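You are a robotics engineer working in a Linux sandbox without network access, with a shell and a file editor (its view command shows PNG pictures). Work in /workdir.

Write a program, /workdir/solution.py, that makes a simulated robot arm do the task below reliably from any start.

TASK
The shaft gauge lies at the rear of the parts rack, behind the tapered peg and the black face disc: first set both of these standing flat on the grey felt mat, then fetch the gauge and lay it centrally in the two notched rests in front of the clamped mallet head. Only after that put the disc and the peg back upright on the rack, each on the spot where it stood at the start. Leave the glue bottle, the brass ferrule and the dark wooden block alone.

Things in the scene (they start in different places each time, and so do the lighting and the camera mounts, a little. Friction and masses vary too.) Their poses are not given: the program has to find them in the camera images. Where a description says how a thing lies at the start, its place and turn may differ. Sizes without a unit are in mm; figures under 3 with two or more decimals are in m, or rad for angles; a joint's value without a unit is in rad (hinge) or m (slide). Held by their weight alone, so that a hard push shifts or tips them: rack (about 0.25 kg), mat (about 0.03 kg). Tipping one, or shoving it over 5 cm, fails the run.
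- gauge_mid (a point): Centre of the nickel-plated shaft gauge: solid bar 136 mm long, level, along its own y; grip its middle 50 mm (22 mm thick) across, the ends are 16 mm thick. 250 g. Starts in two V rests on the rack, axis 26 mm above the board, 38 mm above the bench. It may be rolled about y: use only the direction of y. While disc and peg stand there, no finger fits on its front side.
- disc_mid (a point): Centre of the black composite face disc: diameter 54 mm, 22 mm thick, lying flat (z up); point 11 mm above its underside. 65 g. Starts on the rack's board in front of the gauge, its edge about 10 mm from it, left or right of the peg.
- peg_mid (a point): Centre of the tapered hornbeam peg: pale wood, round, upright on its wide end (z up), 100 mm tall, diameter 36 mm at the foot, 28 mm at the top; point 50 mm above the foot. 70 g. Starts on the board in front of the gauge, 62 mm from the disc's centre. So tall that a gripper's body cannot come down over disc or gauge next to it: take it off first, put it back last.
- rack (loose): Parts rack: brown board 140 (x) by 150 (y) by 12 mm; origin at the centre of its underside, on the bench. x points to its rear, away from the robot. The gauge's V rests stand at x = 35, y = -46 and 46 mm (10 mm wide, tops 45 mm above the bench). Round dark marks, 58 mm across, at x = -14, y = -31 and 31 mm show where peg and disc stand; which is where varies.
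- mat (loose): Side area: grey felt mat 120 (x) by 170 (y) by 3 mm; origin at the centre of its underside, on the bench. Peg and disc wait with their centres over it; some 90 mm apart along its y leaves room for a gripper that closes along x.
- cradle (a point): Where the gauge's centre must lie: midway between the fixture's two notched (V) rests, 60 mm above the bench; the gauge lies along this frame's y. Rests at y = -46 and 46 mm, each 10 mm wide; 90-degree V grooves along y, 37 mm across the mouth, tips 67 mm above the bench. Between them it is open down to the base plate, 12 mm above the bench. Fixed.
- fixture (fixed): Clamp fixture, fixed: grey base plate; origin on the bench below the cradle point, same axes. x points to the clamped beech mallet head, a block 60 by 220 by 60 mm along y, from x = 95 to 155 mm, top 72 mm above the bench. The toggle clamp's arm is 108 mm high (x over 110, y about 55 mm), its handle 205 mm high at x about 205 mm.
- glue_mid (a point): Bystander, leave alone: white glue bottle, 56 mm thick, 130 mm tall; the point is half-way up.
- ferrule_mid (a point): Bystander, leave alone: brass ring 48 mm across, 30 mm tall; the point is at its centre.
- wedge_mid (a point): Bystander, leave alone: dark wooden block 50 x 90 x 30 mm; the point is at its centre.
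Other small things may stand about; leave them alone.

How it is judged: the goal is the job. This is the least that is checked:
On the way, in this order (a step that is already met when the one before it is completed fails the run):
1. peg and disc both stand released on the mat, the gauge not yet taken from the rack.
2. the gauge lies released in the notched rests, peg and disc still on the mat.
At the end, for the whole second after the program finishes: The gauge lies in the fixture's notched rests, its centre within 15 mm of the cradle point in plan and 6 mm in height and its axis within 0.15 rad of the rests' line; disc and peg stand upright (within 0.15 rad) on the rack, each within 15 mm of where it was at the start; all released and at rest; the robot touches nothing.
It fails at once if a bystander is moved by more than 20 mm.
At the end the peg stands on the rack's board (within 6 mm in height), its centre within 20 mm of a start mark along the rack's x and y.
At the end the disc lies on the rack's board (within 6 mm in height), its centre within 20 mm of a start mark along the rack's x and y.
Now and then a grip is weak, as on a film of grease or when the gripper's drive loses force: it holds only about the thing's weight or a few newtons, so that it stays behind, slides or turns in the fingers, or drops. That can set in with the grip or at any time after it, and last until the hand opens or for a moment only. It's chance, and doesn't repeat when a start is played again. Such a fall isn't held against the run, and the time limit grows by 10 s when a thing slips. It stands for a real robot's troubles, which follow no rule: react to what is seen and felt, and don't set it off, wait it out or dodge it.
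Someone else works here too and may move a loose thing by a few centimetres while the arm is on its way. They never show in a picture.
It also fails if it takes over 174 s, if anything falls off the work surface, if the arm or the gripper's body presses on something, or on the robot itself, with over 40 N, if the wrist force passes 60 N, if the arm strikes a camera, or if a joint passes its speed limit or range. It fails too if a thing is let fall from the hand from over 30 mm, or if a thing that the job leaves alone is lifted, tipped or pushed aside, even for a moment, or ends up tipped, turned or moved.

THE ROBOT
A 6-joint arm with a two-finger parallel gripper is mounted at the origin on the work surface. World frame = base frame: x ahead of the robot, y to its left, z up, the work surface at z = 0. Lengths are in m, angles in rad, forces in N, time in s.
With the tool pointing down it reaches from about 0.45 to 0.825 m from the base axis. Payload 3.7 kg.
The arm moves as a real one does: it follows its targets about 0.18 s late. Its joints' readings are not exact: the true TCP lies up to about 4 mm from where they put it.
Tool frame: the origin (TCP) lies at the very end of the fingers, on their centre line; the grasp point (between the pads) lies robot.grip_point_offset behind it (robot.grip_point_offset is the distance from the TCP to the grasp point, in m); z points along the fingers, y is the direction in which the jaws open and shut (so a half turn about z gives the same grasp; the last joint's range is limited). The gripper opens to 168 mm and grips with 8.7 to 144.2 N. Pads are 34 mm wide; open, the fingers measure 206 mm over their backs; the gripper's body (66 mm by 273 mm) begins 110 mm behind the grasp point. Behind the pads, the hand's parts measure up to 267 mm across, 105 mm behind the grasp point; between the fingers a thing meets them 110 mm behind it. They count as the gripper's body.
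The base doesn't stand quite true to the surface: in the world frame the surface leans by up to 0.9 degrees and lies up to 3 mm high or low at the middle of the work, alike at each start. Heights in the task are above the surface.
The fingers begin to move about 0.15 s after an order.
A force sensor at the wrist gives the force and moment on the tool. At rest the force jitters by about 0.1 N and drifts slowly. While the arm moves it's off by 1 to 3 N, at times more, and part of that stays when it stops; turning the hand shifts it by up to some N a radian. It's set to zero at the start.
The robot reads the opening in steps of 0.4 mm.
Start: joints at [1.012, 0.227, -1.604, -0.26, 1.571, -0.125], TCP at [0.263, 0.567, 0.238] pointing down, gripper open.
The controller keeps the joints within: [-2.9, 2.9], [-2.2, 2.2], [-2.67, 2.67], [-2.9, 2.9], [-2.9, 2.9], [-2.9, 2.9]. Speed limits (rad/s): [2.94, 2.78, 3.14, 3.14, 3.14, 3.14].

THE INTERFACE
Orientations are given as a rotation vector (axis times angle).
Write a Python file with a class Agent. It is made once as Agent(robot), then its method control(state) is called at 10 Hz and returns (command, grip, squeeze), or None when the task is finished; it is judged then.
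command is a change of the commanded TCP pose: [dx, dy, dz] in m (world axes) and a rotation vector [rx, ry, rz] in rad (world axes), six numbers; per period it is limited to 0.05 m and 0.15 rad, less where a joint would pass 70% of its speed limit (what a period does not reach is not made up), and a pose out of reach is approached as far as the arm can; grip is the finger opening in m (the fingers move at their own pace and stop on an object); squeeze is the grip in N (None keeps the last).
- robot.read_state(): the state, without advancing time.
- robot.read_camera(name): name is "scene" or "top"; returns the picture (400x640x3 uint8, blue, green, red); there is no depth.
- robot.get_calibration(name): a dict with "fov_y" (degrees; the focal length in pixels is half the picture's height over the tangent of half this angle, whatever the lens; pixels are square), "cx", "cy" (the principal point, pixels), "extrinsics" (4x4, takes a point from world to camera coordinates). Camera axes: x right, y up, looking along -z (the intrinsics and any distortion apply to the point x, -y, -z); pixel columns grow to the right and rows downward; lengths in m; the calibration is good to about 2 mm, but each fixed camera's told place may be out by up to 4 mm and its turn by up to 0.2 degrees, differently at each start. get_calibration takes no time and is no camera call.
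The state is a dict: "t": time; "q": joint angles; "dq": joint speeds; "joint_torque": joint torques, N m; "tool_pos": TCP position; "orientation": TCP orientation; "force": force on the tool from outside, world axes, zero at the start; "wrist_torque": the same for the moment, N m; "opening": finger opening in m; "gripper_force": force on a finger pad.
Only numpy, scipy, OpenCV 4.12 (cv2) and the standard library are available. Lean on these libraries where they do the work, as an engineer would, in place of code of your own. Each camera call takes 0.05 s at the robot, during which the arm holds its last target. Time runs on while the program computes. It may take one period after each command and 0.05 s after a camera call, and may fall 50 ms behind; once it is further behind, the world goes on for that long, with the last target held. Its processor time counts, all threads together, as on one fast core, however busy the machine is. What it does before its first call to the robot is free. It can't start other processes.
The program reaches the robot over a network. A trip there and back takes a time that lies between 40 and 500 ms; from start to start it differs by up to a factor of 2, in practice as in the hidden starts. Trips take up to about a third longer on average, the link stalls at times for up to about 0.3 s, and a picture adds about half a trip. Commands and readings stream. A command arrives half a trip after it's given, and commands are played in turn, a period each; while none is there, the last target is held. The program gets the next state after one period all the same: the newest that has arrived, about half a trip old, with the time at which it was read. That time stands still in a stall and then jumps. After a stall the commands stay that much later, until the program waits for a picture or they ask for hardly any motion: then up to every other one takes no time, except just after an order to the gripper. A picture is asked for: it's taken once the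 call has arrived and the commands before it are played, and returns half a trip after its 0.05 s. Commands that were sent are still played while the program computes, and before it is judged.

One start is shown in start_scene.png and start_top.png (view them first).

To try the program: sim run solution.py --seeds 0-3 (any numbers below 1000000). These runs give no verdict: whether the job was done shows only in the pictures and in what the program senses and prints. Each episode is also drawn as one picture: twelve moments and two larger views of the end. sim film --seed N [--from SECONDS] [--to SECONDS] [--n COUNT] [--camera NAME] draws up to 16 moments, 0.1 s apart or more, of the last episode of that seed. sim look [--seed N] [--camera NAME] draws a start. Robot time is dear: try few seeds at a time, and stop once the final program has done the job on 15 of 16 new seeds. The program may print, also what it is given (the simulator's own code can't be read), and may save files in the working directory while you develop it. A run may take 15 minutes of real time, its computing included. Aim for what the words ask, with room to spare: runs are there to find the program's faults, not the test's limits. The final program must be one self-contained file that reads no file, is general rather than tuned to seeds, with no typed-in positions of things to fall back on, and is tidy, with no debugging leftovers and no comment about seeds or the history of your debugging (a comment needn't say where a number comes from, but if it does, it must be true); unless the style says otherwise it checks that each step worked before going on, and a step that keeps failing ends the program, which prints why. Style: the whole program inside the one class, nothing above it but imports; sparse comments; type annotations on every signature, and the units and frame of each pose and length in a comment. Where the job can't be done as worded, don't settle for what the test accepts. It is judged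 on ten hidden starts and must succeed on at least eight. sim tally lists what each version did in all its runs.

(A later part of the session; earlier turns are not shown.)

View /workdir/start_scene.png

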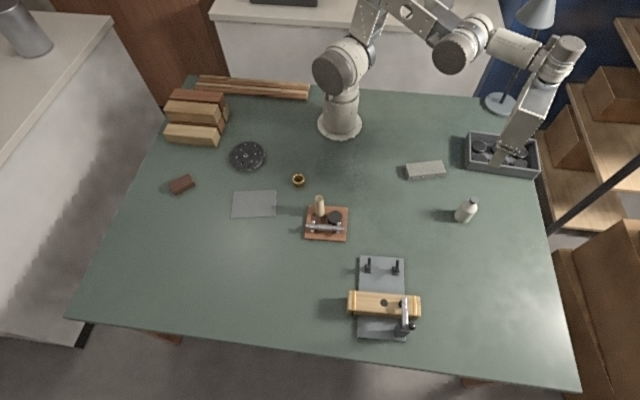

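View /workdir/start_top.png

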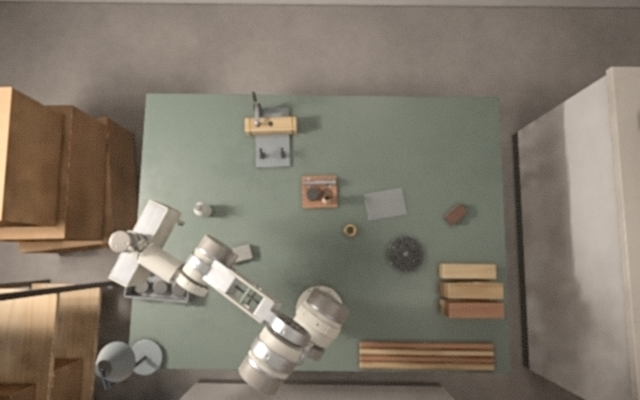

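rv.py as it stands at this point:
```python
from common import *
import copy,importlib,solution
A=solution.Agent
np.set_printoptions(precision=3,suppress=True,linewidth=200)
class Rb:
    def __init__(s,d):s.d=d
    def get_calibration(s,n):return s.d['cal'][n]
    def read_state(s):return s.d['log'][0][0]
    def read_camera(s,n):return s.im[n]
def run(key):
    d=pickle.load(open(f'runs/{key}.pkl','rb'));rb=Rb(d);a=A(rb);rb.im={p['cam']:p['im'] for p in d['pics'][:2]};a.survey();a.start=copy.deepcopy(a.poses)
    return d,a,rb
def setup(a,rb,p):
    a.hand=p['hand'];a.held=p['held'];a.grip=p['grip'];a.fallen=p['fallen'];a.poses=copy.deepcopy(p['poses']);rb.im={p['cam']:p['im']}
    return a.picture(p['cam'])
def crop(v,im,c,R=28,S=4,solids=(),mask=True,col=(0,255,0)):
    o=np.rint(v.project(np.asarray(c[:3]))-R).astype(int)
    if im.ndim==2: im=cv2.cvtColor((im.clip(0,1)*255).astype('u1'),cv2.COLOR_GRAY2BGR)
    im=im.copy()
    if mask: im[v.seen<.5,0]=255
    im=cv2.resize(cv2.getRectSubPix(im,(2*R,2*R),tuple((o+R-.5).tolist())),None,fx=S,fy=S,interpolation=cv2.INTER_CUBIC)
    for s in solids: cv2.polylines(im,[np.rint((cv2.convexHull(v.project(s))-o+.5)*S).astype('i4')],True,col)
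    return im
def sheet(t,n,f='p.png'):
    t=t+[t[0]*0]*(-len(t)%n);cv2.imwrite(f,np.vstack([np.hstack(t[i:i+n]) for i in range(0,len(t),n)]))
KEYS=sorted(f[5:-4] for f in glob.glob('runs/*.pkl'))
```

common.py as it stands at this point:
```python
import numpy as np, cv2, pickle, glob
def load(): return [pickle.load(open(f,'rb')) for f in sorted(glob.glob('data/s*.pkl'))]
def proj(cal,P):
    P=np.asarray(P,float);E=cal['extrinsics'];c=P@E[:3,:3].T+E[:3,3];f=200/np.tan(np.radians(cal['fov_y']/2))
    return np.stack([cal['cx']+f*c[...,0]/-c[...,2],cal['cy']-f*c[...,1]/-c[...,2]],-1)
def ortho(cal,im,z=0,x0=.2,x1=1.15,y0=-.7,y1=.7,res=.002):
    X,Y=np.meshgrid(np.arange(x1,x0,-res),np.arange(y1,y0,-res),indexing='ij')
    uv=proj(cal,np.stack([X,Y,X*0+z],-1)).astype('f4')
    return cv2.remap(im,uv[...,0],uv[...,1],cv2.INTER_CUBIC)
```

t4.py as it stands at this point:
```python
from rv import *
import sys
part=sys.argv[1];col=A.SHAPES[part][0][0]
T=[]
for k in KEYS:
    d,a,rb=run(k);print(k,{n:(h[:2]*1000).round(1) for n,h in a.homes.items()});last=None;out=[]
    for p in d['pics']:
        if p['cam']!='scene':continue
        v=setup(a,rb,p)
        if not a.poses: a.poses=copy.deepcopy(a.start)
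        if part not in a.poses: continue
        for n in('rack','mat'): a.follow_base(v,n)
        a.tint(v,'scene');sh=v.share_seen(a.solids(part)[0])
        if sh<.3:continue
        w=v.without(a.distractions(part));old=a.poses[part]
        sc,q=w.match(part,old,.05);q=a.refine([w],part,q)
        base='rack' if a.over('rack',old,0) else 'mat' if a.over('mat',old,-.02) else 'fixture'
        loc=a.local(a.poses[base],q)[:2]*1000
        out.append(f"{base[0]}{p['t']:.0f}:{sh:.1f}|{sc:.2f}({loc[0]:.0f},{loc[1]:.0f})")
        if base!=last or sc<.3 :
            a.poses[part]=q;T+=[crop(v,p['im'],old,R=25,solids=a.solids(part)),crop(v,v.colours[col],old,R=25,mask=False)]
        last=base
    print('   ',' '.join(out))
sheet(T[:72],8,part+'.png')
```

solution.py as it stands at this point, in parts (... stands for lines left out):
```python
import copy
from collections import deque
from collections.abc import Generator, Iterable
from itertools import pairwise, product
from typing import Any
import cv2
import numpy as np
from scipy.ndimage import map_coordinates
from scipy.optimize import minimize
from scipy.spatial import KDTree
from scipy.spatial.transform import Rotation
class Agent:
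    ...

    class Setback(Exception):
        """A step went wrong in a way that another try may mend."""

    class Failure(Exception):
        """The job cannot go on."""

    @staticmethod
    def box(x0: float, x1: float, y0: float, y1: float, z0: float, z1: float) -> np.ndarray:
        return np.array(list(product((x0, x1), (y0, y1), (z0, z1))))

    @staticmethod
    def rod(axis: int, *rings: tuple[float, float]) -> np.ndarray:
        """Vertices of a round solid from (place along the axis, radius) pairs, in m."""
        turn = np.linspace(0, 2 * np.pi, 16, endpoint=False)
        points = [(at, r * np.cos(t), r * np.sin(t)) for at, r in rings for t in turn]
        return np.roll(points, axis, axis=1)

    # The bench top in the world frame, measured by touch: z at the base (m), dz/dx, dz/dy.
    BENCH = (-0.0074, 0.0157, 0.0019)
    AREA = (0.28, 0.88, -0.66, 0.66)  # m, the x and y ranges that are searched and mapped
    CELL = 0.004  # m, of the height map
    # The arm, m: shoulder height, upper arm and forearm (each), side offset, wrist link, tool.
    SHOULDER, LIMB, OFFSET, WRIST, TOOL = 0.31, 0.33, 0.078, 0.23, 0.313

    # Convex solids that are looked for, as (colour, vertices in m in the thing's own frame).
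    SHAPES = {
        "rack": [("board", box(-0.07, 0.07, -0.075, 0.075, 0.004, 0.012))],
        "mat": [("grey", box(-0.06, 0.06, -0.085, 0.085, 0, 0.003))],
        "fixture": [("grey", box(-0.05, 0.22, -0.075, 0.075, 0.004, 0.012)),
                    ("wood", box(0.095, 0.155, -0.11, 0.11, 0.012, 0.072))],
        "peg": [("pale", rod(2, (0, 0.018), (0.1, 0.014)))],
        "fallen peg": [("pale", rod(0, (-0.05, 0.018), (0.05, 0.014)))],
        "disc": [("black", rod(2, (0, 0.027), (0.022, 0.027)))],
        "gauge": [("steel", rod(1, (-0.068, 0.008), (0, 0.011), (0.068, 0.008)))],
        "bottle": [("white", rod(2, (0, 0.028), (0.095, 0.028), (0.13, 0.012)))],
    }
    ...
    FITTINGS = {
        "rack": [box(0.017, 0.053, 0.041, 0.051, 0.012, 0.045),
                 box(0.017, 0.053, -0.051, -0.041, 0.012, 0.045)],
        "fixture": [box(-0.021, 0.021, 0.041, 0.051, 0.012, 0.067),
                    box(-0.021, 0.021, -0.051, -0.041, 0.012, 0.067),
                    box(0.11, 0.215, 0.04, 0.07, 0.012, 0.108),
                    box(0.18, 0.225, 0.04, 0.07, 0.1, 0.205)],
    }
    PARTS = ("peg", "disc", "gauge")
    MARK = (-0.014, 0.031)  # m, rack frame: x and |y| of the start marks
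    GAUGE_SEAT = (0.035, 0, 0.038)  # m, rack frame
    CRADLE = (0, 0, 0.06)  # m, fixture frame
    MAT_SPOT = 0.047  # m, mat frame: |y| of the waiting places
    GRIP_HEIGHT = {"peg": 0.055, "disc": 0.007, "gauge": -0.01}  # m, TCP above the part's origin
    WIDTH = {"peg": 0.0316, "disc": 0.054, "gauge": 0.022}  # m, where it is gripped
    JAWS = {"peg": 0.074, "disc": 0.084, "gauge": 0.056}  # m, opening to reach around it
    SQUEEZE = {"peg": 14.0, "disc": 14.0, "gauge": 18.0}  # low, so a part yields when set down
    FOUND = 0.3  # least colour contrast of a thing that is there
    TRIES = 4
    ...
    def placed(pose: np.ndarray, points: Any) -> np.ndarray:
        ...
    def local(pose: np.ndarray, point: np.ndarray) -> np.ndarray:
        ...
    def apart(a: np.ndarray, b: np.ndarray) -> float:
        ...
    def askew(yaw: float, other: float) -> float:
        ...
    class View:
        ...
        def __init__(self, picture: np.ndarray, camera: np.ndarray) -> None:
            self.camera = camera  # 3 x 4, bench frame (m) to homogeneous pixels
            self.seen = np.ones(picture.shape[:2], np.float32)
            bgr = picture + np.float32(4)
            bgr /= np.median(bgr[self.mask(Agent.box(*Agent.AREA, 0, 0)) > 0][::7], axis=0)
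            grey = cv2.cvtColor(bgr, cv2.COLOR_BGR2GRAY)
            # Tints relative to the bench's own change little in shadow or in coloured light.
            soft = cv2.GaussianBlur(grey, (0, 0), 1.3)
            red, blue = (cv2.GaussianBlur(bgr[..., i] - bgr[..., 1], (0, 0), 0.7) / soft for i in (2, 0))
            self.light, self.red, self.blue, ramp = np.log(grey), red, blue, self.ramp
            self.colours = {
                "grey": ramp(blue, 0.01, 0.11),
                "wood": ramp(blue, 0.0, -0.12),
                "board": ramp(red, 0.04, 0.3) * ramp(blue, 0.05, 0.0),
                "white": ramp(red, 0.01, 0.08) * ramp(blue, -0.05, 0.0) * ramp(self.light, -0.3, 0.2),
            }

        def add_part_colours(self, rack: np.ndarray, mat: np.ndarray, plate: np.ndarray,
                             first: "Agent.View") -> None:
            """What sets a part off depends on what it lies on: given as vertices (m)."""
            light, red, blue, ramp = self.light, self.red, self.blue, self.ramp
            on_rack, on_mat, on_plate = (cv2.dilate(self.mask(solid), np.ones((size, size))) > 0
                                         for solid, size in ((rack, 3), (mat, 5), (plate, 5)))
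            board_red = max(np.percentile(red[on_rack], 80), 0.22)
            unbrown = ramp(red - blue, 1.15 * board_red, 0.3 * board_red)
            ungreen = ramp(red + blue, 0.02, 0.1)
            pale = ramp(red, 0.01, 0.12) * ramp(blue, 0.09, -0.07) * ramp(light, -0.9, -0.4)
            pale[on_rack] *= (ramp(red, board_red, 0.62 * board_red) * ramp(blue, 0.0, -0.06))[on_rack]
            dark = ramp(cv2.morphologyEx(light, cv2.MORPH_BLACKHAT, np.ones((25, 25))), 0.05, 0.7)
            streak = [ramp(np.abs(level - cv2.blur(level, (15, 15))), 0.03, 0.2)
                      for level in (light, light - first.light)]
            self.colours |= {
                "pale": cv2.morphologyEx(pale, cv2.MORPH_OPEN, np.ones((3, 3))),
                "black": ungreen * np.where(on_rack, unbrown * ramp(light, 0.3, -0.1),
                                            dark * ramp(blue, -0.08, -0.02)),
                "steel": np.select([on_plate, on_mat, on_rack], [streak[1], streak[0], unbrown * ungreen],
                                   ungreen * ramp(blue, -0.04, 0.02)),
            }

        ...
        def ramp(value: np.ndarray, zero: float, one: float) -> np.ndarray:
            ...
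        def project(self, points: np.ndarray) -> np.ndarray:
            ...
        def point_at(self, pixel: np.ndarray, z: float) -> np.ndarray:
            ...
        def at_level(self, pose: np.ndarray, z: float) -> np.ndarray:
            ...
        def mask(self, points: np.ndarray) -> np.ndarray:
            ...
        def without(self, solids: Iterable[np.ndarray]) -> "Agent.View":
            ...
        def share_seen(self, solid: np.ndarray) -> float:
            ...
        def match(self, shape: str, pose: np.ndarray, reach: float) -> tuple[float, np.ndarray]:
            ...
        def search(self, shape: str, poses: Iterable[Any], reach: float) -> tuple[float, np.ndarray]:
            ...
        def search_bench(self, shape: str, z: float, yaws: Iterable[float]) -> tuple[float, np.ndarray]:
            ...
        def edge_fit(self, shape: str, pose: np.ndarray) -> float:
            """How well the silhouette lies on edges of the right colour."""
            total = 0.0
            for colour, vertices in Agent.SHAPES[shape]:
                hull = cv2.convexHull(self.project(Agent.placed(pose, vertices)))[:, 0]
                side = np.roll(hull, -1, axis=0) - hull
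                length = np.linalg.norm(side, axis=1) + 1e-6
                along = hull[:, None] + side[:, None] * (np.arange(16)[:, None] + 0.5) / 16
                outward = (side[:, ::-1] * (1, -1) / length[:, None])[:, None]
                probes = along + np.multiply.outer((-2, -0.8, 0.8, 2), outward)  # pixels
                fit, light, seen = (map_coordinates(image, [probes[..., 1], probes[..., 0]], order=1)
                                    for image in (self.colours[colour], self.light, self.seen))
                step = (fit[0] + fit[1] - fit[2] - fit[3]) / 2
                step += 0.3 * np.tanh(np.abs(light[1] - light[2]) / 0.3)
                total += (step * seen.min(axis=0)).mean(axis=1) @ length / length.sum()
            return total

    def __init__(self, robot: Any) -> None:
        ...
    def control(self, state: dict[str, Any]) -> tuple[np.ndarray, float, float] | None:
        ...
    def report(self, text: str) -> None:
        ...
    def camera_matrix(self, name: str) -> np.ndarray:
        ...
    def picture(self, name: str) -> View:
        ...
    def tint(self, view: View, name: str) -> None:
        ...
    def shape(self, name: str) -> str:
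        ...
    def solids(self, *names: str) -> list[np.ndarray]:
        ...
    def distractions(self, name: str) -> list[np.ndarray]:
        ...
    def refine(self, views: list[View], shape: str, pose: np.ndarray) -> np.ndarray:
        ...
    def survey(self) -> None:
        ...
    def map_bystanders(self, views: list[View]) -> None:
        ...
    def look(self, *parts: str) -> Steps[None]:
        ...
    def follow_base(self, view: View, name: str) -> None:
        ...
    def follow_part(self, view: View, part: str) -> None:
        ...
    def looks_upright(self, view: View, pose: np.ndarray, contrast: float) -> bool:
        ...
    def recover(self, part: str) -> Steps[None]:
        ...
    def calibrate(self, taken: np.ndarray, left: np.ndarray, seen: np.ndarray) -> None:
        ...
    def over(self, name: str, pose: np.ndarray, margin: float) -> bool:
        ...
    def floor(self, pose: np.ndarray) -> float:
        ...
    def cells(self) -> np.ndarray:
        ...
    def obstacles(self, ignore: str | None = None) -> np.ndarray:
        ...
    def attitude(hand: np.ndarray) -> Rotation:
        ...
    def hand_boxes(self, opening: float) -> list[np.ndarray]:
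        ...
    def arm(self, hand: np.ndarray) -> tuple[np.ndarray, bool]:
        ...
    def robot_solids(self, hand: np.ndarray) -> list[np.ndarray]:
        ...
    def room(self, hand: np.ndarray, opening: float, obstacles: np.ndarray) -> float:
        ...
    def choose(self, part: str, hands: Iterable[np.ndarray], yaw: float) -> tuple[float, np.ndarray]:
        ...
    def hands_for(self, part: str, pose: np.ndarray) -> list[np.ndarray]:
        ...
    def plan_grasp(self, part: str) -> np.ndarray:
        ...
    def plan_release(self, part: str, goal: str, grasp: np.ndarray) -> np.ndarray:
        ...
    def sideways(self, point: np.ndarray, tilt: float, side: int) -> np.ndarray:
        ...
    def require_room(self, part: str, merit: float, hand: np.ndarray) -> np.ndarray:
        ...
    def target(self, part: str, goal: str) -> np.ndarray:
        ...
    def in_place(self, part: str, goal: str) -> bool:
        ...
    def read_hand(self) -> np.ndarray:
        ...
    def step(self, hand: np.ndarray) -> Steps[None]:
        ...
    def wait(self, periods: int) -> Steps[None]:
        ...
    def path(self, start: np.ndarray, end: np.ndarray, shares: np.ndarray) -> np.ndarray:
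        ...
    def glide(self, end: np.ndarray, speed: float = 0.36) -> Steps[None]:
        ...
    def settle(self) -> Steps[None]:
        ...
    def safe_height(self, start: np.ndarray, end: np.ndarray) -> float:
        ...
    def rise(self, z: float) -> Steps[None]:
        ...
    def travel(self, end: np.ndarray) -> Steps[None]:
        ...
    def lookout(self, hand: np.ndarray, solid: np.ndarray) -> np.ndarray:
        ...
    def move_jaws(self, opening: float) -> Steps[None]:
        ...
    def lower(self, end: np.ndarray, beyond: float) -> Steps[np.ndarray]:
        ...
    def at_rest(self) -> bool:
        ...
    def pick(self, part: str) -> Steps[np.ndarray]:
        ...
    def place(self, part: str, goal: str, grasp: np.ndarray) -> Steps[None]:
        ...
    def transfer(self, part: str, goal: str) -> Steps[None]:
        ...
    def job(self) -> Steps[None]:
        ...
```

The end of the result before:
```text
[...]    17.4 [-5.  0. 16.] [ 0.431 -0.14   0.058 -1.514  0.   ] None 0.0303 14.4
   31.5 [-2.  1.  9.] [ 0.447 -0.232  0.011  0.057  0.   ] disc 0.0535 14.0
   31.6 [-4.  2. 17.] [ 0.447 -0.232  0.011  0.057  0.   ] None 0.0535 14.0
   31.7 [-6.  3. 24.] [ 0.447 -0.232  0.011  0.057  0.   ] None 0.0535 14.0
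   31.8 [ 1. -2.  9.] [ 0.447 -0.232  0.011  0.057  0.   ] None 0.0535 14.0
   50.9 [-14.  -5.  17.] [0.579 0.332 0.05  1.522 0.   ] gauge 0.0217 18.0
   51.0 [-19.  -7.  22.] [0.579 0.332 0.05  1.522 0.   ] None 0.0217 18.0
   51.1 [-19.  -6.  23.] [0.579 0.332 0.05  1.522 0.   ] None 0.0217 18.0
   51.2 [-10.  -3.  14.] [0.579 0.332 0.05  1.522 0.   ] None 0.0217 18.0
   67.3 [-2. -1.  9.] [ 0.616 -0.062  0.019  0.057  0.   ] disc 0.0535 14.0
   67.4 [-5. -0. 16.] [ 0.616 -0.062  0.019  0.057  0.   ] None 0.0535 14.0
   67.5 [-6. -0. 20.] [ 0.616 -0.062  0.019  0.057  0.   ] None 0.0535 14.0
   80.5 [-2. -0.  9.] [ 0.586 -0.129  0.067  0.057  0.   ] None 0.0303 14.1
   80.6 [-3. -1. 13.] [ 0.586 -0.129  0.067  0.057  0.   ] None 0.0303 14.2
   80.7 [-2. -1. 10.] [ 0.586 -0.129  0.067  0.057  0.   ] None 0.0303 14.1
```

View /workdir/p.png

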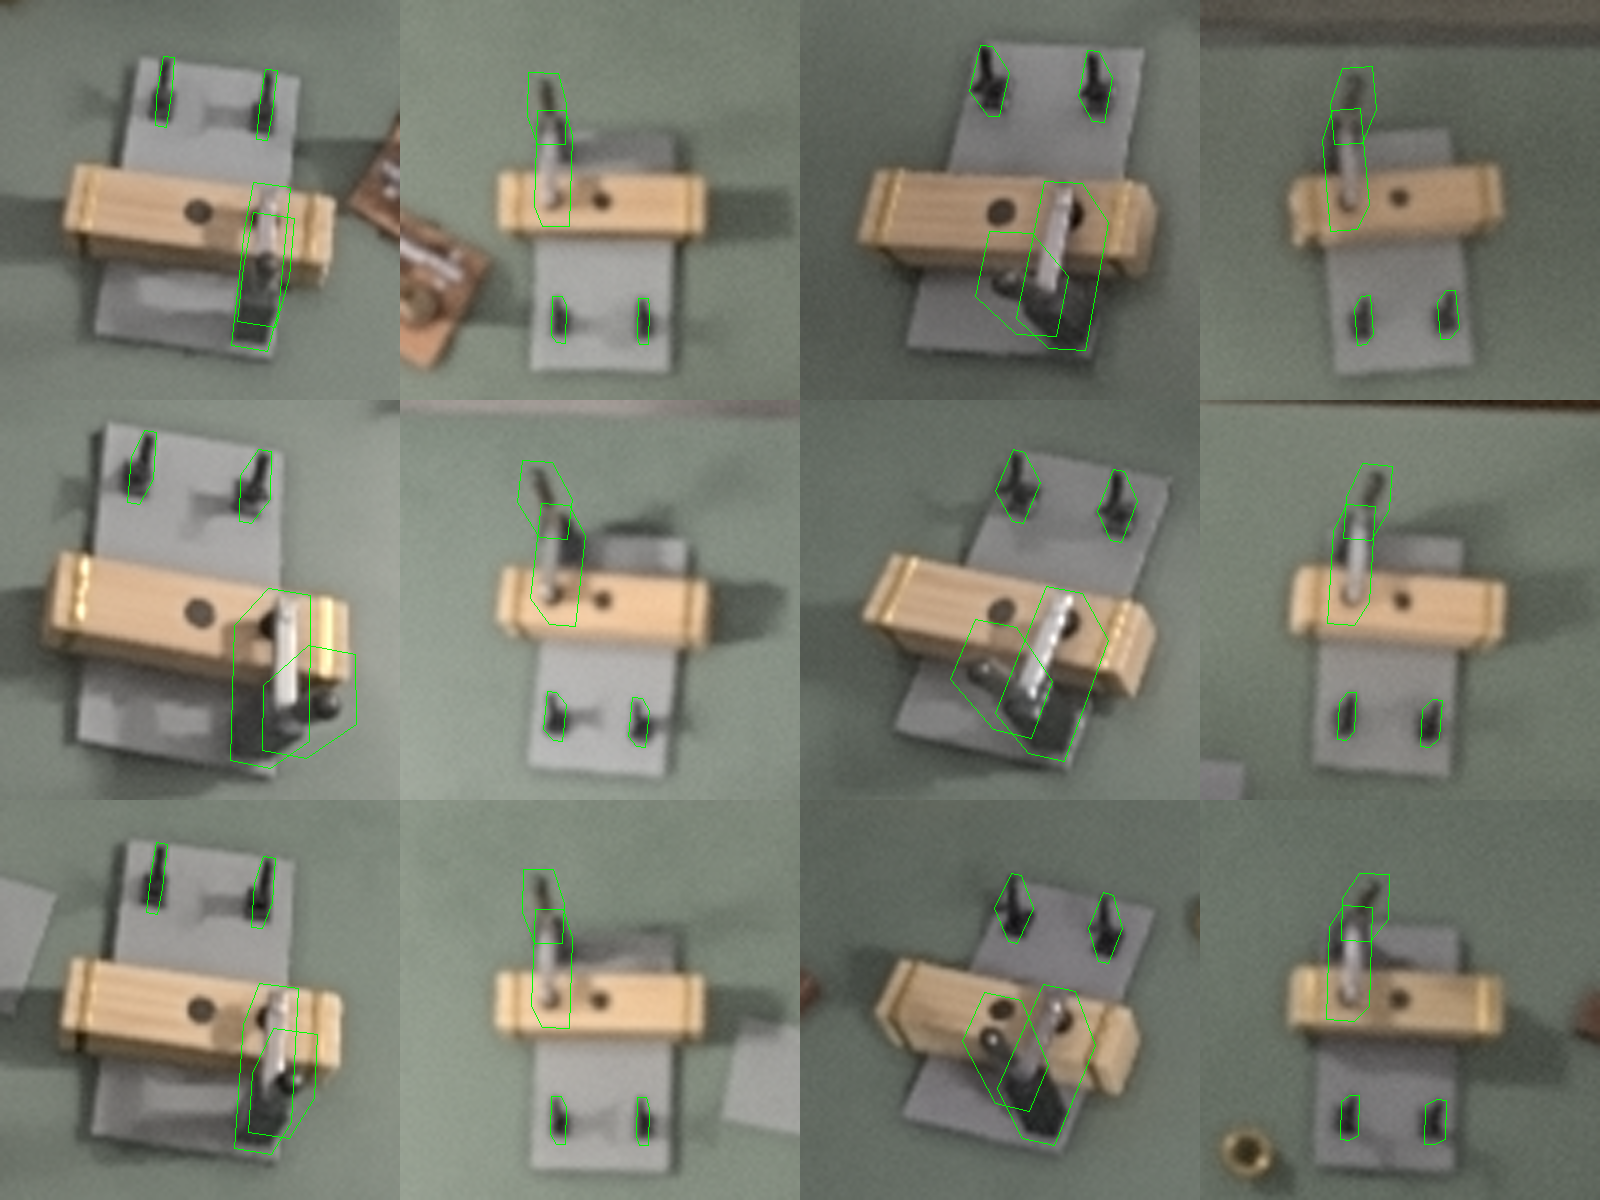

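```bash
cd /workdir; python3 - <<'E'
s=open('solution.py').read()
def rep(a,b):
    global s
    assert s.count(a)==1,(s.count(a),a);s=s.replace(a,b)
def between(a,b,new):
    global s
    i=s.index(a);j=s.index(b,i);s=s[:i]+new+s[j:]
between("            streak = [","        @staticmethod\n        def ramp",'''            mat_blue = max(np.percentile(blue[on_mat], 75), 0.07)
            dark[on_mat] *= 0.4 + 0.8 * ramp(blue[on_mat], mat_blue, 0.5 * mat_blue)  # shadows stay blue
            streak, news = (np.abs(level - cv2.blur(level, (15, 15))) for level in (light, light - first.light))
            self.colours |= {
                "pale": cv2.morphologyEx(pale, cv2.MORPH_OPEN, np.ones((3, 3))),
                "black": ungreen * np.where(on_rack, unbrown, dark * ramp(blue, -0.08, -0.02)),
                "steel": np.select([on_plate, on_mat], [ramp(news, 0.03, 0.2), ramp(streak, 0.03, 0.2)],
                                   ungreen * ramp(blue, -0.05, 0.03)),
                "new": np.clip(news, 0, 1),
            }

''')
rep('''"disc": [("black", rod(2, (0, 0.027), (0.022, 0.027)))],''','''"disc": [("black", rod(2, (0, 0.027), (0.022, 0.027))), ("black", rod(2, (0.022, 0.027)))],''')
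open('solution.py','w').write(s)
E
sed -i 's/loc=a.local(a.poses\[base\],q)\[:2\]\*1000/loc=a.local(a.poses[base],q)[:2]*1000/' t4.py
cat > t5.py <<'E'
from rv import *
for k in KEYS:
    d,a,rb=run(k);print(k);out={'rack':[],'mat':[],'rests':[]}
    for p in d['pics'][2:]:
        if p['cam']!='scene':continue
        v=setup(a,rb,p)
        for n in('rack','mat'):
            w=v.without(a.distractions(n));old=a.poses[n];sh=w.share_seen(a.solids(n)[0])
            if sh<.25: continue
            c,new=w.search(n,[old+(0,0,0,t) for t in(0,-.2,.2)],.06);new=a.refine([w],n,new);e=(new-a.start[n])*1000
            out[n].append(f"{p['t']:.0f}:{sh:.1f}|{c:.2f}({e[0]:.0f},{e[1]:.0f},{e[3]:.0f}){w.edge_fit(n,new)/w.edge_fit(n,old):.2f}")
        a.tint(v,'scene')
        r=[a.placed(a.poses['fixture'],A.box(-.005,.005,y-.005,y+.005,.06,.06)) for y in(-.046,.046)]
        if min(v.share_seen(x) for x in r)>.9: out['rests'].append(('G' if 'gauge' in a.poses and a.poses['gauge'][2]>.05 else '-')+'%.2f'%min(cv2.mean(v.colours['new'],v.mask(x))[0] for x in r))
    for n in out:print('  ',n,' '.join(out[n]))
E
for p in disc gauge; do OMP_NUM_THREADS=1 python3 t4.py $p >$p.txt 2>&1 & done; OMP_NUM_THREADS=1 python3 t5.py; wait; cat disc.txt gauge.txt
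```

View /workdir/disc.png

```text
33601
   rack 4:0.8|0.51(0,0,0)1.00 4:0.8|0.50(0,-0,5)1.00 12:1.0|0.56(0,-0,4)1.00 14:1.0|0.55(0,-0,6)1.00 21:1.0|0.56(0,-0,6)1.00 24:1.0|0.55(0,-0,5)1.00 26:0.9|0.49(1,-1,22)1.01 34:1.0|0.65(0,-0,6)1.00 36:1.0|0.65(0,-0,6)1.00 43:1.0|0.66(0,-0,3)1.00 47:1.0|0.64(0,-0,6)1.00 48:0.3|0.38(5,-2,16)0.96 56:1.0|0.78(-5,4,-21)1.14 61:1.0|0.79(-5,4,-16)1.00 63:1.0|0.79(-5,4,-17)1.00 65:1.0|0.79(-5,4,-19)1.00 67:1.0|0.79(-5,4,-20)1.00 68:1.0|0.79(-5,4,-19)1.00 71:1.0|0.79(-5,4,-17)1.00 73:1.0|0.80(-5,4,-17)1.00 76:1.0|0.79(-5,4,-17)1.00 77:1.0|0.79(-5,4,-18)1.00
   mat 4:1.0|0.55(0,-0,-0)1.00 4:1.0|0.62(-0,-0,1)1.00 12:1.0|0.56(-0,0,1)1.00 14:0.3|0.32(1,-1,17)1.02 21:0.8|0.47(-0,-1,4)1.00 24:0.8|0.56(-0,-0,1)1.00 26:0.8|0.56(-0,-1,2)1.01 34:0.8|0.56(-0,-0,1)1.00 36:0.6|0.48(-1,0,2)1.00 43:0.8|0.40(-0,0,3)1.00 47:0.8|0.48(-0,-0,1)1.00 48:0.8|0.44(-1,-1,-5)1.01 56:0.8|0.49(-0,-1,3)1.01 61:0.8|0.48(-1,-0,5)1.00 63:0.8|0.48(-0,0,1)1.00 65:0.7|0.44(-0,0,-1)1.00 67:0.7|0.48(-1,0,-4)1.00 68:0.7|0.46(-0,0,2)1.00 71:0.7|0.44(-0,0,3)1.00 73:0.7|0.44(-0,0,1)1.00 76:0.8|0.48(-0,-0,2)1.00 77:0.7|0.45(-0,-0,2)1.00
   rests -0.03 -0.02 -0.02 -0.02 -0.02 -0.02 -0.04 -0.02 -0.02 -0.02 -0.03 -0.05 G0.45 G0.44 G0.44 G0.43 G0.44 G0.45 G0.44 G0.44 G0.44
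39165
   rack 4:0.8|0.52(5,0,11)1.03 5:0.8|0.52(5,0,8)0.98 13:1.0|0.54(0,-0,5)1.00 14:1.0|0.54(0,-0,7)1.00 20:1.0|0.53(0,-0,6)1.00 23:1.0|0.56(0,-0,10)1.00 23:1.0|0.57(0,-0,6)1.00 26:1.0|0.54(5,0,13)0.99 27:0.9|0.48(6,0,4)1.06 35:1.0|0.62(0,-0,7)1.00 37:1.0|0.60(0,-0,8)1.00 42:1.0|0.62(0,-0,9)1.00 44:0.9|0.63(5,0,18)0.99 46:0.4|0.55(0,1,2)1.00 50:1.0|0.75(1,-0,-2)1.00 55:1.0|0.75(1,0,-2)1.00 57:1.0|0.75(1,0,-0)1.00 58:1.0|0.74(1,0,1)1.01 65:1.0|0.75(1,1,-1)1.01 66:0.6|0.76(6,2,-16)1.01 72:1.0|0.68(5,1,-4)0.98 73:1.0|0.68(6,1,8)1.01 74:0.9|0.67(5,0,10)1.00 78:1.0|0.75(5,0,1)1.00 79:0.6|0.76(5,2,-11)1.01 84:1.0|0.68(1,0,-0)1.01 86:1.0|0.67(1,0,-0)1.00 87:1.0|0.67(1,0,4)1.00 92:1.0|0.69(5,1,9)0.98 93:0.7|0.66(1,1,-8)1.01 100:0.8|0.67(1,0,0)1.01
   mat 4:1.0|0.63(-0,0,-2)1.00 5:1.0|0.63(-0,0,-1)1.00 13:1.0|0.64(-0,-0,3)1.00 14:0.8|0.66(-0,1,9)1.01 20:0.8|0.64(-0,0,1)1.00 23:1.0|0.54(-0,0,-6)1.00 23:1.0|0.52(-0,0,-1)1.00 26:0.8|0.62(-0,1,3)1.00 27:0.8|0.63(-0,0,4)1.00 35:0.8|0.65(0,0,6)1.00 37:0.4|0.59(-1,1,-1)1.01 42:0.8|0.58(-0,1,9)1.01 44:0.8|0.57(-1,-0,3)1.00 46:0.8|0.54(-0,1,0)1.00 50:0.8|0.56(-1,-0,3)1.00 55:0.8|0.56(-0,-0,5)1.00 57:0.8|0.58(-0,-0,10)1.01 58:0.5|0.57(-0,-1,10)1.01 65:0.8|0.63(-0,1,4)1.00 66:0.8|0.61(-0,0,4)1.00 72:0.8|0.63(-0,0,5)1.00 73:0.8|0.63(-0,0,1)1.00 74:0.8|0.61(-1,1,2)1.00 78:0.8|0.63(-0,1,3)1.00 79:0.8|0.63(-1,0,6)1.01 84:0.8|0.63(-0,0,4)1.00 86:0.8|0.66(-0,1,-5)1.01 87:0.8|0.66(-0,1,-7)1.01 92:1.0|0.63(-0,0,-3)1.00 93:1.0|0.63(-0,0,-4)1.00 100:1.0|0.63(-1,0,-0)1.00
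   rests -0.06 -0.07 -0.06 -0.05 -0.05 -0.05 -0.05 -0.06 -0.06 -0.06 -0.06 -0.06 -0.08 -0.06 G0.52 G0.55 G0.53 G0.57 G0.56 G0.55 G0.55 G0.59 G0.57 G0.57 G0.54 G0.54 G0.54 G0.57 G0.57 G0.56
64883
   rack 4:0.9|0.53(0,0,1)1.00 5:0.9|0.52(2,-1,34)1.00 13:1.0|0.55(0,0,-1)1.00 14:1.0|0.55(0,-0,1)1.00 20:1.0|0.55(0,-0,1)1.00 22:0.9|0.55(3,-1,35)0.99 23:0.7|0.50(-0,0,-2)1.00 27:1.0|0.65(0,-0,0)1.00 29:1.0|0.65(0,-0,2)1.00 33:1.0|0.65(0,-0,-2)1.00 36:1.0|0.65(0,0,1)1.00 36:1.0|0.65(0,-0,1)1.00 39:1.0|0.65(0,0,-4)1.00 41:0.6|0.68(1,1,7)1.01 48:1.0|0.77(-3,1,-9)1.05 53:1.0|0.76(-3,0,-9)1.06 55:1.0|0.77(-3,1,-9)1.06 57:1.0|0.77(-3,1,-10)1.07 63:1.0|0.78(-3,1,-11)1.05 64:0.6|0.74(-3,2,-20)1.07 70:0.9|0.67(2,0,-13)1.03 71:1.0|0.67(-3,1,-11)1.07 72:1.0|0.67(-3,1,-8)1.06 76:1.0|0.68(-2,1,-7)1.07 78:0.9|0.66(-2,1,-10)1.10 82:0.9|0.66(-3,1,-7)1.07
   mat 13:1.0|0.62(1,1,9)1.01 14:0.5|0.52(-0,0,3)1.00 20:0.8|0.54(-0,0,-1)1.00 27:0.8|0.59(0,0,1)1.00 29:0.5|0.56(-0,1,-4)1.01 33:0.8|0.52(-0,0,-5)1.00 36:0.8|0.51(-0,-0,-6)1.00 36:0.8|0.51(0,-0,-2)1.00 48:0.8|0.54(-0,0,-1)1.00 53:0.8|0.52(0,0,-3)1.00 55:0.8|0.54(-0,1,-13)1.01 57:0.7|0.49(0,0,8)1.01 71:0.8|0.57(0,1,-8)1.01 72:0.8|0.58(1,1,-5)1.01
   rests -0.03 -0.03 -0.04 -0.03 -0.03 -0.03 -0.02 -0.04 -0.02 -0.03 -0.02 -0.02 -0.03 -0.03 G0.46 G0.52 G0.53 G0.53 G0.52 G0.53 G0.53 G0.53 G0.52 G0.53 G0.53
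71620
   rack 3:0.8|0.50(4,1,-7)1.00 4:0.9|0.51(-0,0,1)1.00 10:1.0|0.55(0,-0,5)1.00 11:1.0|0.54(0,-0,2)1.00 17:1.0|0.56(0,-0,2)1.00 19:0.9|0.55(4,1,-5)0.98 20:0.7|0.50(4,2,-6)0.91 25:1.0|0.64(0,-1,4)1.01 26:1.0|0.64(0,-0,4)1.00 31:1.0|0.64(0,-0,4)1.01 33:1.0|0.60(1,-1,8)1.00 37:1.0|0.64(0,-0,5)1.00 37:1.0|0.64(0,-0,6)1.00 41:1.0|0.64(0,-0,5)1.01 41:1.0|0.64(0,-0,4)1.00 44:1.0|0.43(-0,-0,8)1.00 45:0.6|0.13(14,5,14)1.08 50:1.0|0.64(0,-0,4)1.00 50:1.0|0.64(0,-0,3)1.00
   mat 3:1.0|0.74(-1,0,-1)1.00 4:1.0|0.71(-0,0,-0)1.00 10:0.9|0.70(9,13,1)3.90 11:0.6|0.68(8,14,-10)1.02 17:0.8|0.67(8,14,-3)1.00 19:0.8|0.70(9,14,-6)1.01 20:0.8|0.67(9,14,-5)1.01 25:0.8|0.70(9,14,-5)1.02 26:0.5|0.61(10,13,11)1.02 31:0.8|0.61(9,14,1)1.00 33:0.8|0.63(9,14,3)1.01 37:0.8|0.62(9,14,1)1.01 37:0.8|0.58(9,14,-4)1.01 41:0.8|0.57(9,14,-2)1.00 41:0.8|0.57(9,14,-4)1.00 44:0.8|0.64(9,14,-6)1.00 45:0.8|0.65(9,14,-1)1.01 50:0.8|0.62(9,14,0)1.01 50:0.8|0.61(9,14,-1)1.01
   rests -0.13 -0.05 -0.09 -0.05 -0.12 -0.12 -0.05 -0.12 -0.11 -0.11 -0.08 -0.12 -0.04 -0.13 -0.05 -0.11 -0.07 -0.03 -0.03
71949
   rack 5:0.8|0.57(0,-0,2)1.00 6:0.8|0.57(0,0,1)1.00 15:1.0|0.61(-0,0,-4)1.00 17:1.0|0.60(0,0,-3)1.00 22:1.0|0.62(-0,0,-8)1.00 25:1.0|0.61(0,0,-5)1.00 26:0.8|0.57(1,0,-12)1.01 31:0.4|0.48(3,-1,-35)1.12 32:0.8|0.61(-4,-1,-12)1.01 38:0.4|0.49(-0,-0,10)1.01 40:1.0|0.68(-0,-0,-2)1.00 40:1.0|0.68(-0,-0,-0)1.00 43:1.0|0.68(-0,0,-5)1.00
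   mat 5:1.0|0.46(-13,21,-4)15.21 6:1.0|0.47(-13,21,-5)1.00 15:1.0|0.46(-13,21,-11)1.00 17:0.3|0.30(-13,22,-15)1.02 22:0.8|0.42(-13,21,0)1.00 25:0.8|0.43(-13,21,-0)1.00 26:0.8|0.48(-13,21,-4)1.00 31:0.8|0.43(-13,21,-6)1.01 32:0.5|0.38(-13,21,-3)1.01 38:0.8|0.41(-13,21,-1)1.01 40:0.8|0.44(-13,21,1)1.00 40:0.8|0.44(-13,21,-3)1.00 43:0.8|0.40(-13,21,3)1.00
   rests -0.02 -0.02 -0.02 -0.02 -0.03 -0.03 -0.03 -0.03 -0.03 -0.04 -0.03 -0.03 -0.04
74835
   rack 4:0.9|0.52(-0,0,1)1.00 5:0.9|0.52(-0,0,3)1.00 10:1.0|0.55(-0,0,8)1.00 11:1.0|0.55(0,0,6)1.00 16:1.0|0.54(-0,0,7)1.00 18:1.0|0.55(0,-0,6)1.01 20:0.9|0.53(-64,-2,40)0.71 24:1.0|0.64(0,-0,10)1.01 26:1.0|0.65(-0,-0,6)1.00 31:1.0|0.64(-0,-0,11)1.00 33:0.8|0.63(-0,0,4)1.00 35:0.3|0.40(-1,32,-126)0.38 40:1.0|0.75(-2,0,12)1.03 45:1.0|0.76(-2,0,4)1.04 48:1.0|0.76(-2,0,9)1.04 50:1.0|0.75(-3,0,10)1.05 56:1.0|0.76(-2,-0,15)1.03 58:0.7|0.77(-3,-0,11)1.04 63:1.0|0.68(-1,-0,13)1.02 65:1.0|0.68(-2,-0,21)1.03 66:1.0|0.68(-1,-0,20)1.03 71:1.0|0.68(3,-0,13)1.02 72:0.8|0.66(-2,-0,21)1.02 77:0.9|0.66(3,0,13)1.02
   mat 4:1.0|0.68(-0,0,1)1.00 5:1.0|0.68(-0,0,1)1.00 10:1.0|0.68(-0,-0,2)1.00 11:0.8|0.68(-1,-1,11)1.00 16:0.8|0.69(-0,1,-4)1.00 18:0.8|0.67(-0,0,3)1.00 20:0.8|0.66(-0,0,3)1.00 24:0.8|0.66(-0,0,3)1.00 26:0.5|0.63(0,1,-12)1.01 31:0.8|0.61(-0,0,10)1.00 33:0.8|0.61(-0,0,1)1.00 35:0.8|0.61(-0,0,6)1.00 40:0.8|0.64(-0,0,2)1.00 45:0.8|0.61(-0,0,2)1.00 48:0.8|0.62(-0,-0,9)1.00 50:0.7|0.64(-0,1,6)1.01 56:0.8|0.67(-0,0,1)1.00 58:0.8|0.67(-0,0,2)1.00 63:0.8|0.66(-0,0,2)1.00 65:0.8|0.61(-0,0,-2)1.00 66:0.8|0.66(-0,0,-3)1.00 71:1.0|0.68(-0,0,1)1.00 72:1.0|0.68(-0,0,3)1.00 77:1.0|0.68(-0,0,1)1.00
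   rests -0.03 -0.05 -0.03 -0.03 -0.04 -0.05 -0.07 -0.03 -0.05 -0.04 -0.05 -0.09 G0.53 G0.54 G0.53 G0.53 G0.56 G0.56 G0.53 G0.53 G0.53 G0.53 G0.53
33601 {'peg': array([-11. , -29.4]), 'disc': array([-7.5, 30.9])}
    r0:1.0|0.75(-7,31) r4:1.0|0.75(-8,31) r4:1.0|0.75(-8,31) r12:1.0|0.75(-8,30) r14:1.0|0.73(-8,30) r21:1.0|0.74(-8,30) r24:1.0|0.73(-8,30) r26:1.0|0.66(-8,30) m43:1.0|0.68(4,-47) m47:1.0|0.68(3,-47) m48:1.0|0.52(3,-47) m56:1.0|0.59(4,-46) m61:1.0|0.61(3,-46) m63:1.0|0.68(3,-48) m65:0.9|0.70(4,-47) m67:1.0|0.66(5,-47) m68:0.9|0.71(3,-46) m71:1.0|0.41(10,-37) m73:1.0|0.68(3,-47) m76:1.0|0.70(4,-47) m77:0.9|0.66(4,-47)
39165 {'peg': array([ -8.4, -29.6]), 'disc': array([-6.4, 31.8])}
    r0:1.0|0.70(-6,32) r4:1.0|0.68(-6,32) r5:1.0|0.68(-6,32) r13:1.0|0.71(-7,31) r14:1.0|0.71(-7,31) r20:1.0|0.71(-7,31) r23:1.0|0.70(-6,31) r23:1.0|0.68(-6,30) r26:1.0|0.63(-6,30) r27:1.0|0.48(-7,31) m42:1.0|0.41(1,-49) m44:1.0|0.45(-2,-48) m46:1.0|0.48(1,-49) m50:1.0|0.45(1,-49) m55:1.0|0.46(1,-49) m57:1.0|0.41(1,-49) m58:1.0|0.39(4,-49) r72:1.0|0.52(-25,24) r73:1.0|0.52(-24,23) r74:1.0|0.50(-25,22) r84:1.0|0.59(-5,30) r86:1.0|0.62(-6,30) r87:1.0|0.62(-6,29) r92:1.0|0.60(-5,29) r93:1.0|0.61(-5,28) r100:1.0|0.59(-5,31)
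64883 {'peg': array([-28. , -43.2]), 'disc': array([-11.7,  31.6])}
    r0:1.0|0.73(-12,32) r4:1.0|0.74(-12,31) r5:1.0|0.74(-11,31) r13:1.0|0.73(-12,31) r14:1.0|0.60(-12,31) r20:1.0|0.61(-12,31) r22:1.0|0.61(-12,31) r23:1.0|0.55(-11,28) m33:1.0|0.65(1,-50) m36:1.0|0.55(0,-50) m36:1.0|0.54(0,-49) m48:1.0|0.61(0,-50) m53:1.0|0.61(1,-49) m55:1.0|0.61(0,-50) m57:1.0|0.67(2,-51) r70:1.0|0.72(-12,29) r71:1.0|0.73(-12,29) r72:1.0|0.73(-12,29) r76:1.0|0.72(-12,29) r78:1.0|0.72(-11,30) r82:1.0|0.72(-12,29)
71620 {'peg': array([-13.7,  35.9]), 'disc': array([ -6. , -32.6])}
    r0:1.0|0.67(-6,-33) r3:1.0|0.70(-7,-33) r4:1.0|0.69(-6,-33) r10:1.0|0.70(-8,-34) r11:1.0|0.71(-9,-33) r17:1.0|0.69(-9,-34) r19:1.0|0.69(-6,-32) r20:0.9|0.64(-7,-36) m31:1.0|0.55(3,-52) m33:1.0|0.47(2,-50) m41:1.0|0.53(2,-50) m41:1.0|0.53(2,-51) m44:1.0|0.51(3,-51) m45:1.0|0.49(3,-52) m50:1.0|0.55(2,-52) m50:1.0|0.56(3,-52)
71949 {'peg': array([-16.1, -31.1]), 'disc': array([-10.1,  33.8])}
    r0:1.0|0.64(-10,34) r5:1.0|0.66(-11,35) r6:1.0|0.53(-9,32) r15:1.0|0.55(-10,32) r17:1.0|0.53(-10,32) r22:1.0|0.52(-10,33) r25:1.0|0.55(-10,31) r26:1.0|0.54(-7,31) m38:1.0|0.38(2,-49) m40:1.0|0.37(1,-49) m40:1.0|0.36(2,-49) m43:1.0|0.62(0,-48)
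74835 {'peg': array([-28. ,  34.9]), 'disc': array([-10.8, -30.5])}
    r0:1.0|0.73(-11,-30) r4:1.0|0.73(-11,-31) r5:1.0|0.73(-11,-31) r10:1.0|0.71(-11,-31) r11:1.0|0.71(-11,-31) r16:1.0|0.70(-11,-31) r18:1.0|0.73(-11,-31) r20:1.0|0.72(-9,-33) m31:1.0|0.63(1,-50) m33:1.0|0.68(-0,-51) m35:1.0|0.65(-0,-51) m40:1.0|0.62(-0,-50) m45:1.0|0.65(-0,-50) m48:1.0|0.65(-0,-52) m50:1.0|0.65(1,-49) r63:1.0|0.66(-10,-34) r65:1.0|0.65(-10,-33) r66:1.0|0.64(-10,-33) r71:1.0|0.65(-10,-34) r72:1.0|0.66(-10,-35) r77:1.0|0.67(-10,-34)
33601 {'peg': array([-11. , -29.4]), 'disc': array([-7.5, 30.9])}
    r0:1.0|0.75(37,1) r4:1.0|0.75(36,1) r4:1.0|0.74(37,1) r12:1.0|0.72(36,7) r14:1.0|0.71(36,1) r21:1.0|0.72(36,2) r24:1.0|0.71(36,5) r26:1.0|0.70(36,8) r34:1.0|0.72(36,10) r36:1.0|0.71(36,6) r43:1.0|0.71(36,6) r47:1.0|0.71(36,7) f61:1.0|0.42(6,0) f63:1.0|0.38(6,0) f65:1.0|0.38(6,0) f67:1.0|0.39(7,0) f68:1.0|0.39(6,0) f71:1.0|0.40(6,0) f73:1.0|0.39(7,0) f76:1.0|0.39(6,0) f77:1.0|0.39(6,0)
39165 {'peg': array([ -8.4, -29.6]), 'disc': array([-6.4, 31.8])}
    r0:1.0|0.72(35,-2) r4:1.0|0.71(35,-2) r5:1.0|0.70(36,-1) r13:1.0|0.68(36,-1) r14:1.0|0.66(35,-1) r20:1.0|0.68(35,-1) r23:1.0|0.64(35,-1) r23:1.0|0.61(36,0) r26:1.0|0.63(35,-1) r27:1.0|0.66(34,-1) r35:1.0|0.71(34,-1) r37:1.0|0.69(34,-1) r42:1.0|0.70(34,-1) r44:1.0|0.70(34,-1) r46:0.3|0.17(35,22) f55:1.0|0.30(1,2) f57:1.0|0.35(2,0) f58:1.0|0.34(3,0) f65:1.0|0.33(-12,-3) f66:1.0|0.35(21,21) f72:1.0|0.34(22,24) f73:1.0|0.33(-13,0) f74:1.0|0.42(-12,-2) f78:1.0|0.42(-13,1) f79:1.0|0.36(21,25) f84:1.0|0.34(21,22) f86:1.0|0.36(2,-1) f87:1.0|0.35(2,-1) f92:1.0|0.32(3,-1) f93:1.0|0.39(-12,-3) f100:1.0|0.29(-17,23)
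64883 {'peg': array([-28. , -43.2]), 'disc': array([-11.7,  31.6])}
    r0:1.0|0.62(35,0) r4:1.0|0.65(35,-0) r5:1.0|0.67(34,1) r13:1.0|0.68(34,0) r39:1.0|0.61(35,-0) r41:0.5|0.43(35,21) f53:1.0|0.33(-0,12) f55:1.0|0.31(0,12) f57:1.0|0.31(12,6) f63:1.0|0.31(12,2) f64:1.0|0.30(11,8) f70:1.0|0.31(11,3) f71:1.0|0.31(12,3) f72:1.0|0.32(12,2) f76:1.0|0.31(11,3) f78:1.0|0.31(12,-2) f82:1.0|0.31(11,3)
71620 {'peg': array([-13.7,  35.9]), 'disc': array([ -6. , -32.6])}
    r0:1.0|0.77(37,5) r3:1.0|0.77(37,6) r4:1.0|0.76(36,6) r10:1.0|0.76(36,5) r11:1.0|0.77(36,5) r17:1.0|0.77(36,7) r19:1.0|0.76(36,7) r20:1.0|0.76(36,5) r25:1.0|0.76(36,6) r26:1.0|0.77(36,5) r31:1.0|0.77(36,6) r33:1.0|0.76(36,5) r44:1.0|0.43(35,6) r45:0.5|0.35(35,27)
71949 {'peg': array([-16.1, -31.1]), 'disc': array([-10.1,  33.8])}
    r0:1.0|0.49(30,-13) r5:1.0|0.49(30,-14) f43:1.0|0.16(9,-115)
74835 {'peg': array([-28. ,  34.9]), 'disc': array([-10.8, -30.5])}
    r0:1.0|0.73(32,13) r4:1.0|0.73(32,13) r5:1.0|0.74(32,0) r10:1.0|0.75(32,13) r11:1.0|0.76(34,11) r16:1.0|0.74(34,13) r18:1.0|0.74(34,13) r20:1.0|0.73(33,0) r24:1.0|0.73(33,0) r26:1.0|0.76(32,14) r31:1.0|0.74(32,13) r33:1.0|0.74(34,-0) f45:1.0|0.47(4,-4) f48:1.0|0.46(3,-4) f50:1.0|0.46(3,-4) f56:1.0|0.44(3,-4) f58:1.0|0.43(4,-3) f63:1.0|0.43(3,-3) f65:1.0|0.43(3,-3) f66:1.0|0.46(3,-4) f71:1.0|0.46(3,-4) f72:1.0|0.43(3,-4) f77:1.0|0.47(3,-4)
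```

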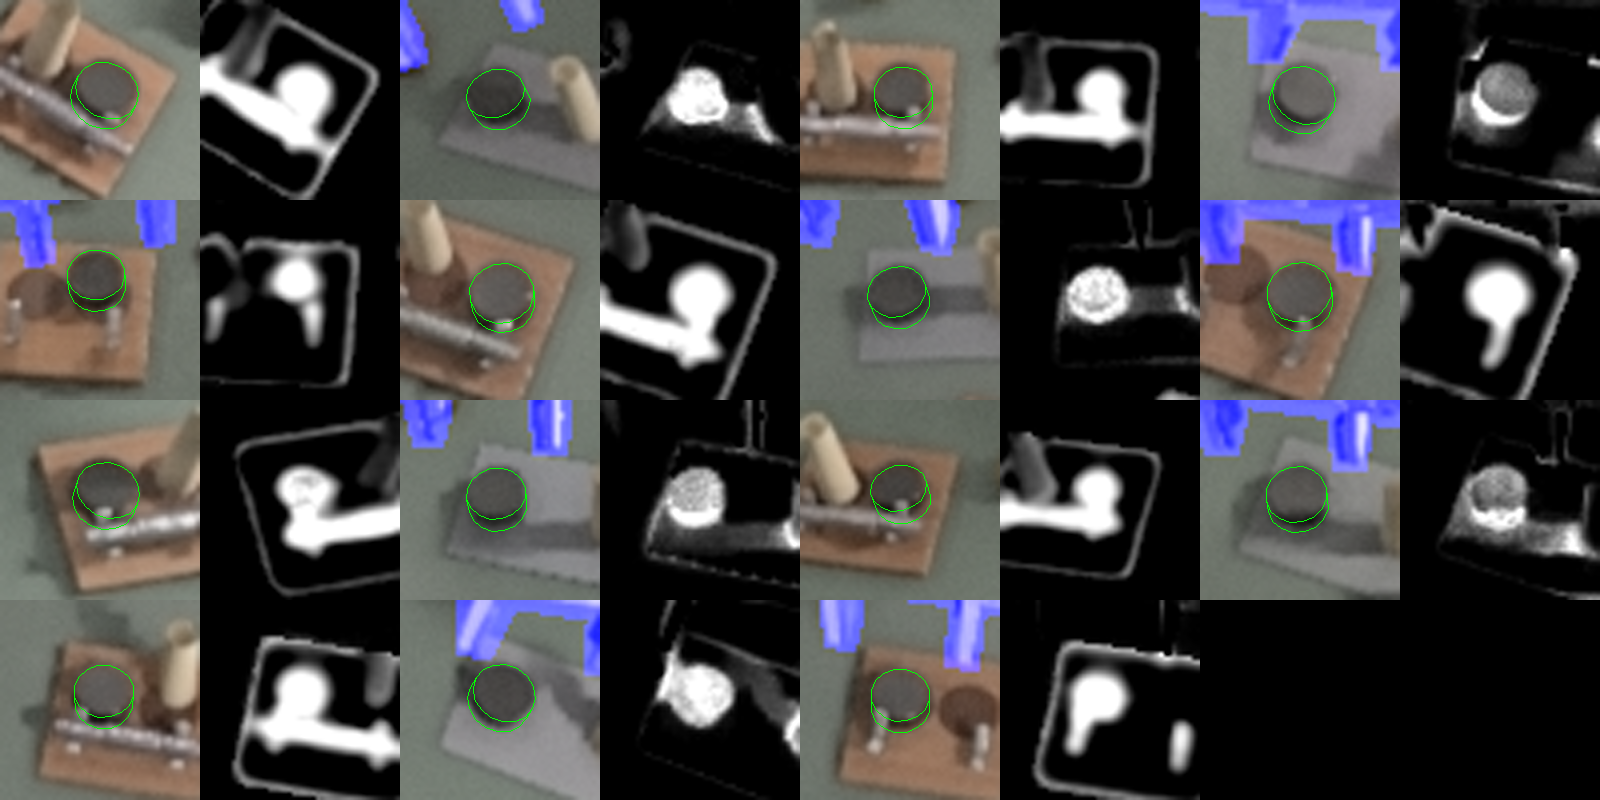

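```bash
cd /workdir; cat > t6.py <<'E'
from common import *
import sys,copy
np.set_printoptions(precision=1,suppress=True,linewidth=220)
src=open('solution.py').read()
class Rb:
    def __init__(s,d):s.d=d
    def get_calibration(s,n):return s.d['cal_'+n]
    def read_state(s):return s.d['state']
    def read_camera(s,n):return s.d[n][0]
D=load()
def mk(reps):
    s=src
    for a,b in reps: assert a in s,a;s=s.replace(a,b)
    ns={};exec(s,ns);return ns['Agent']
A0=mk([]);base=[]
for d in D: a=A0(Rb(d));a.survey();base.append(a.poses)
lin=('ramp(red, 0.04, 0.3) * ramp(blue, 0.05, 0.0)','ramp(red, 0.0, 0.45) * ramp(blue, 0.08, 0.02)')
lin2=('"wood": ramp(blue, 0.0, -0.12)','"wood": ramp(blue, 0.1, -0.25)')
lin3=('"grey": ramp(blue, 0.01, 0.11)','"grey": ramp(blue, 0.0, 0.15)')
top=('0.075, 0.004, 0.012))],','0.075, 0.011, 0.012))],');top2=('0.075, 0.004, 0.012)),\n','0.075, 0.011, 0.012)),\n')
full=('0.075, 0.004, 0.012))],','0.075, 0.0, 0.012))],')
nol=('step += 0.3 *','step += 0.0 *');lo=('step += 0.3 *','step += 0.15 *')
V={'base':[],'lin':[lin,lin2,lin3],'lin top':[lin,lin2,lin3,top,top2],'lin nol':[lin,lin2,lin3,nol],'lin top nol':[lin,lin2,lin3,top,top2,nol],'lin top lo':[lin,lin2,lin3,top,top2,lo]}
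for name,reps in V.items():
    A=mk(reps);R={'rack':[],'fixture':[]};G=[];spread=[];Z=[]
    for d,b in zip(D,base):
        a=A(Rb(d));a.poses=copy.deepcopy(b);vs=[a.picture('scene'),a.picture('top')];g={};P={}
        for n in('mat','rack','fixture'):
            w=[v.without(a.distractions(n) if n!='fixture' else []) for v in vs]
            p=[a.refine([v],n,v.match(n,b[n],.02)[1]) for v in w];g[n]=(p[1]-p[0])*1000;P[n]=p[0]
            if n=='rack':spread.append(abs(a.refine(w[:1],n,p[0]+(.005,0,0,0))-a.refine(w[:1],n,p[0]-(.005,0,0,0)))[0]*1000)
        for n in R:R[n].append(np.r_[(g[n]-g['mat'])[:2],g[n][3]])
        a.first={'scene':vs[0]};a.tint(vs[0],'scene');w=vs[0].without(a.distractions('gauge'))
        G.append([a.local(P['rack'],q)[0]*1000 for q in(a.refine([w],'gauge',b['gauge']),b['disc'])]);Z.append([(P[n]-b[n])[0]*1000 for n in R])
    print(name,{n:(np.mean(r,0),np.std(r,0)) for n,r in R.items()},'gauge,disc x',np.mean(G,0),np.std(G,0),'spread',np.max(spread).round(1),'shift',np.mean(Z,0))
E
OMP_NUM_THREADS=1 python3 t6.py
```

```text
base {'rack': (array([-1.1, -0.4, -1.5]), array([2.1, 1.9, 5.6])), 'fixture': (array([ 0.7, -0.1, -0.6]), array([1.8, 1.8, 7. ]))} gauge,disc x [33.9 -8.7] [2.2 2.4] spread 0.3 shift [0.4 0. ]
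lin {'rack': (array([-2. , -0.2, -3.2]), array([ 2.6,  1.7, 14.1])), 'fixture': (array([ 0.4, -0.1,  4.1]), array([1.2, 1.9, 6.5]))} gauge,disc x [32.7 -9.8] [2.9 2.4] spread 5.5 shift [ 1.6 -0.1]
lin top {'rack': (array([-2.3, -0.4, -0.7]), array([1.6, 1.9, 4.4])), 'fixture': (array([-0.6, -0.5,  3.2]), array([1.2, 1.8, 7.5]))} gauge,disc x [32.8 -9.7] [1.6 2.1] spread 6.1 shift [1.5 0.7]
lin nol {'rack': (array([-1.5, -0.7, -3.5]), array([ 1.9,  2.1, 13.9])), 'fixture': (array([ 0.9, -0.7,  2.6]), array([2. , 1.8, 8.6]))} gauge,disc x [33.1 -9.5] [1.5 2.1] spread 0.2 shift [ 1.3 -0.6]
lin top nol {'rack': (array([-4.1, -0.7, -4.7]), array([ 1.7,  2. , 16.1])), 'fixture': (array([-0.5, -1.1,  4.1]), array([ 2.2,  1.7, 10. ]))} gauge,disc x [ 30.9 -11.5] [1.6 1.8] spread 0.3 shift [3.5 0.5]
lin top lo {'rack': (array([-2.7, -0.5, -3.7]), array([1.6, 1.9, 8.7])), 'fixture': (array([-0.6, -0.6,  5. ]), array([1.2, 1.8, 7.2]))} gauge,disc x [ 32.5 -10.1] [1.5 2.1] spread 0.3 shift [1.9 0.6]
```

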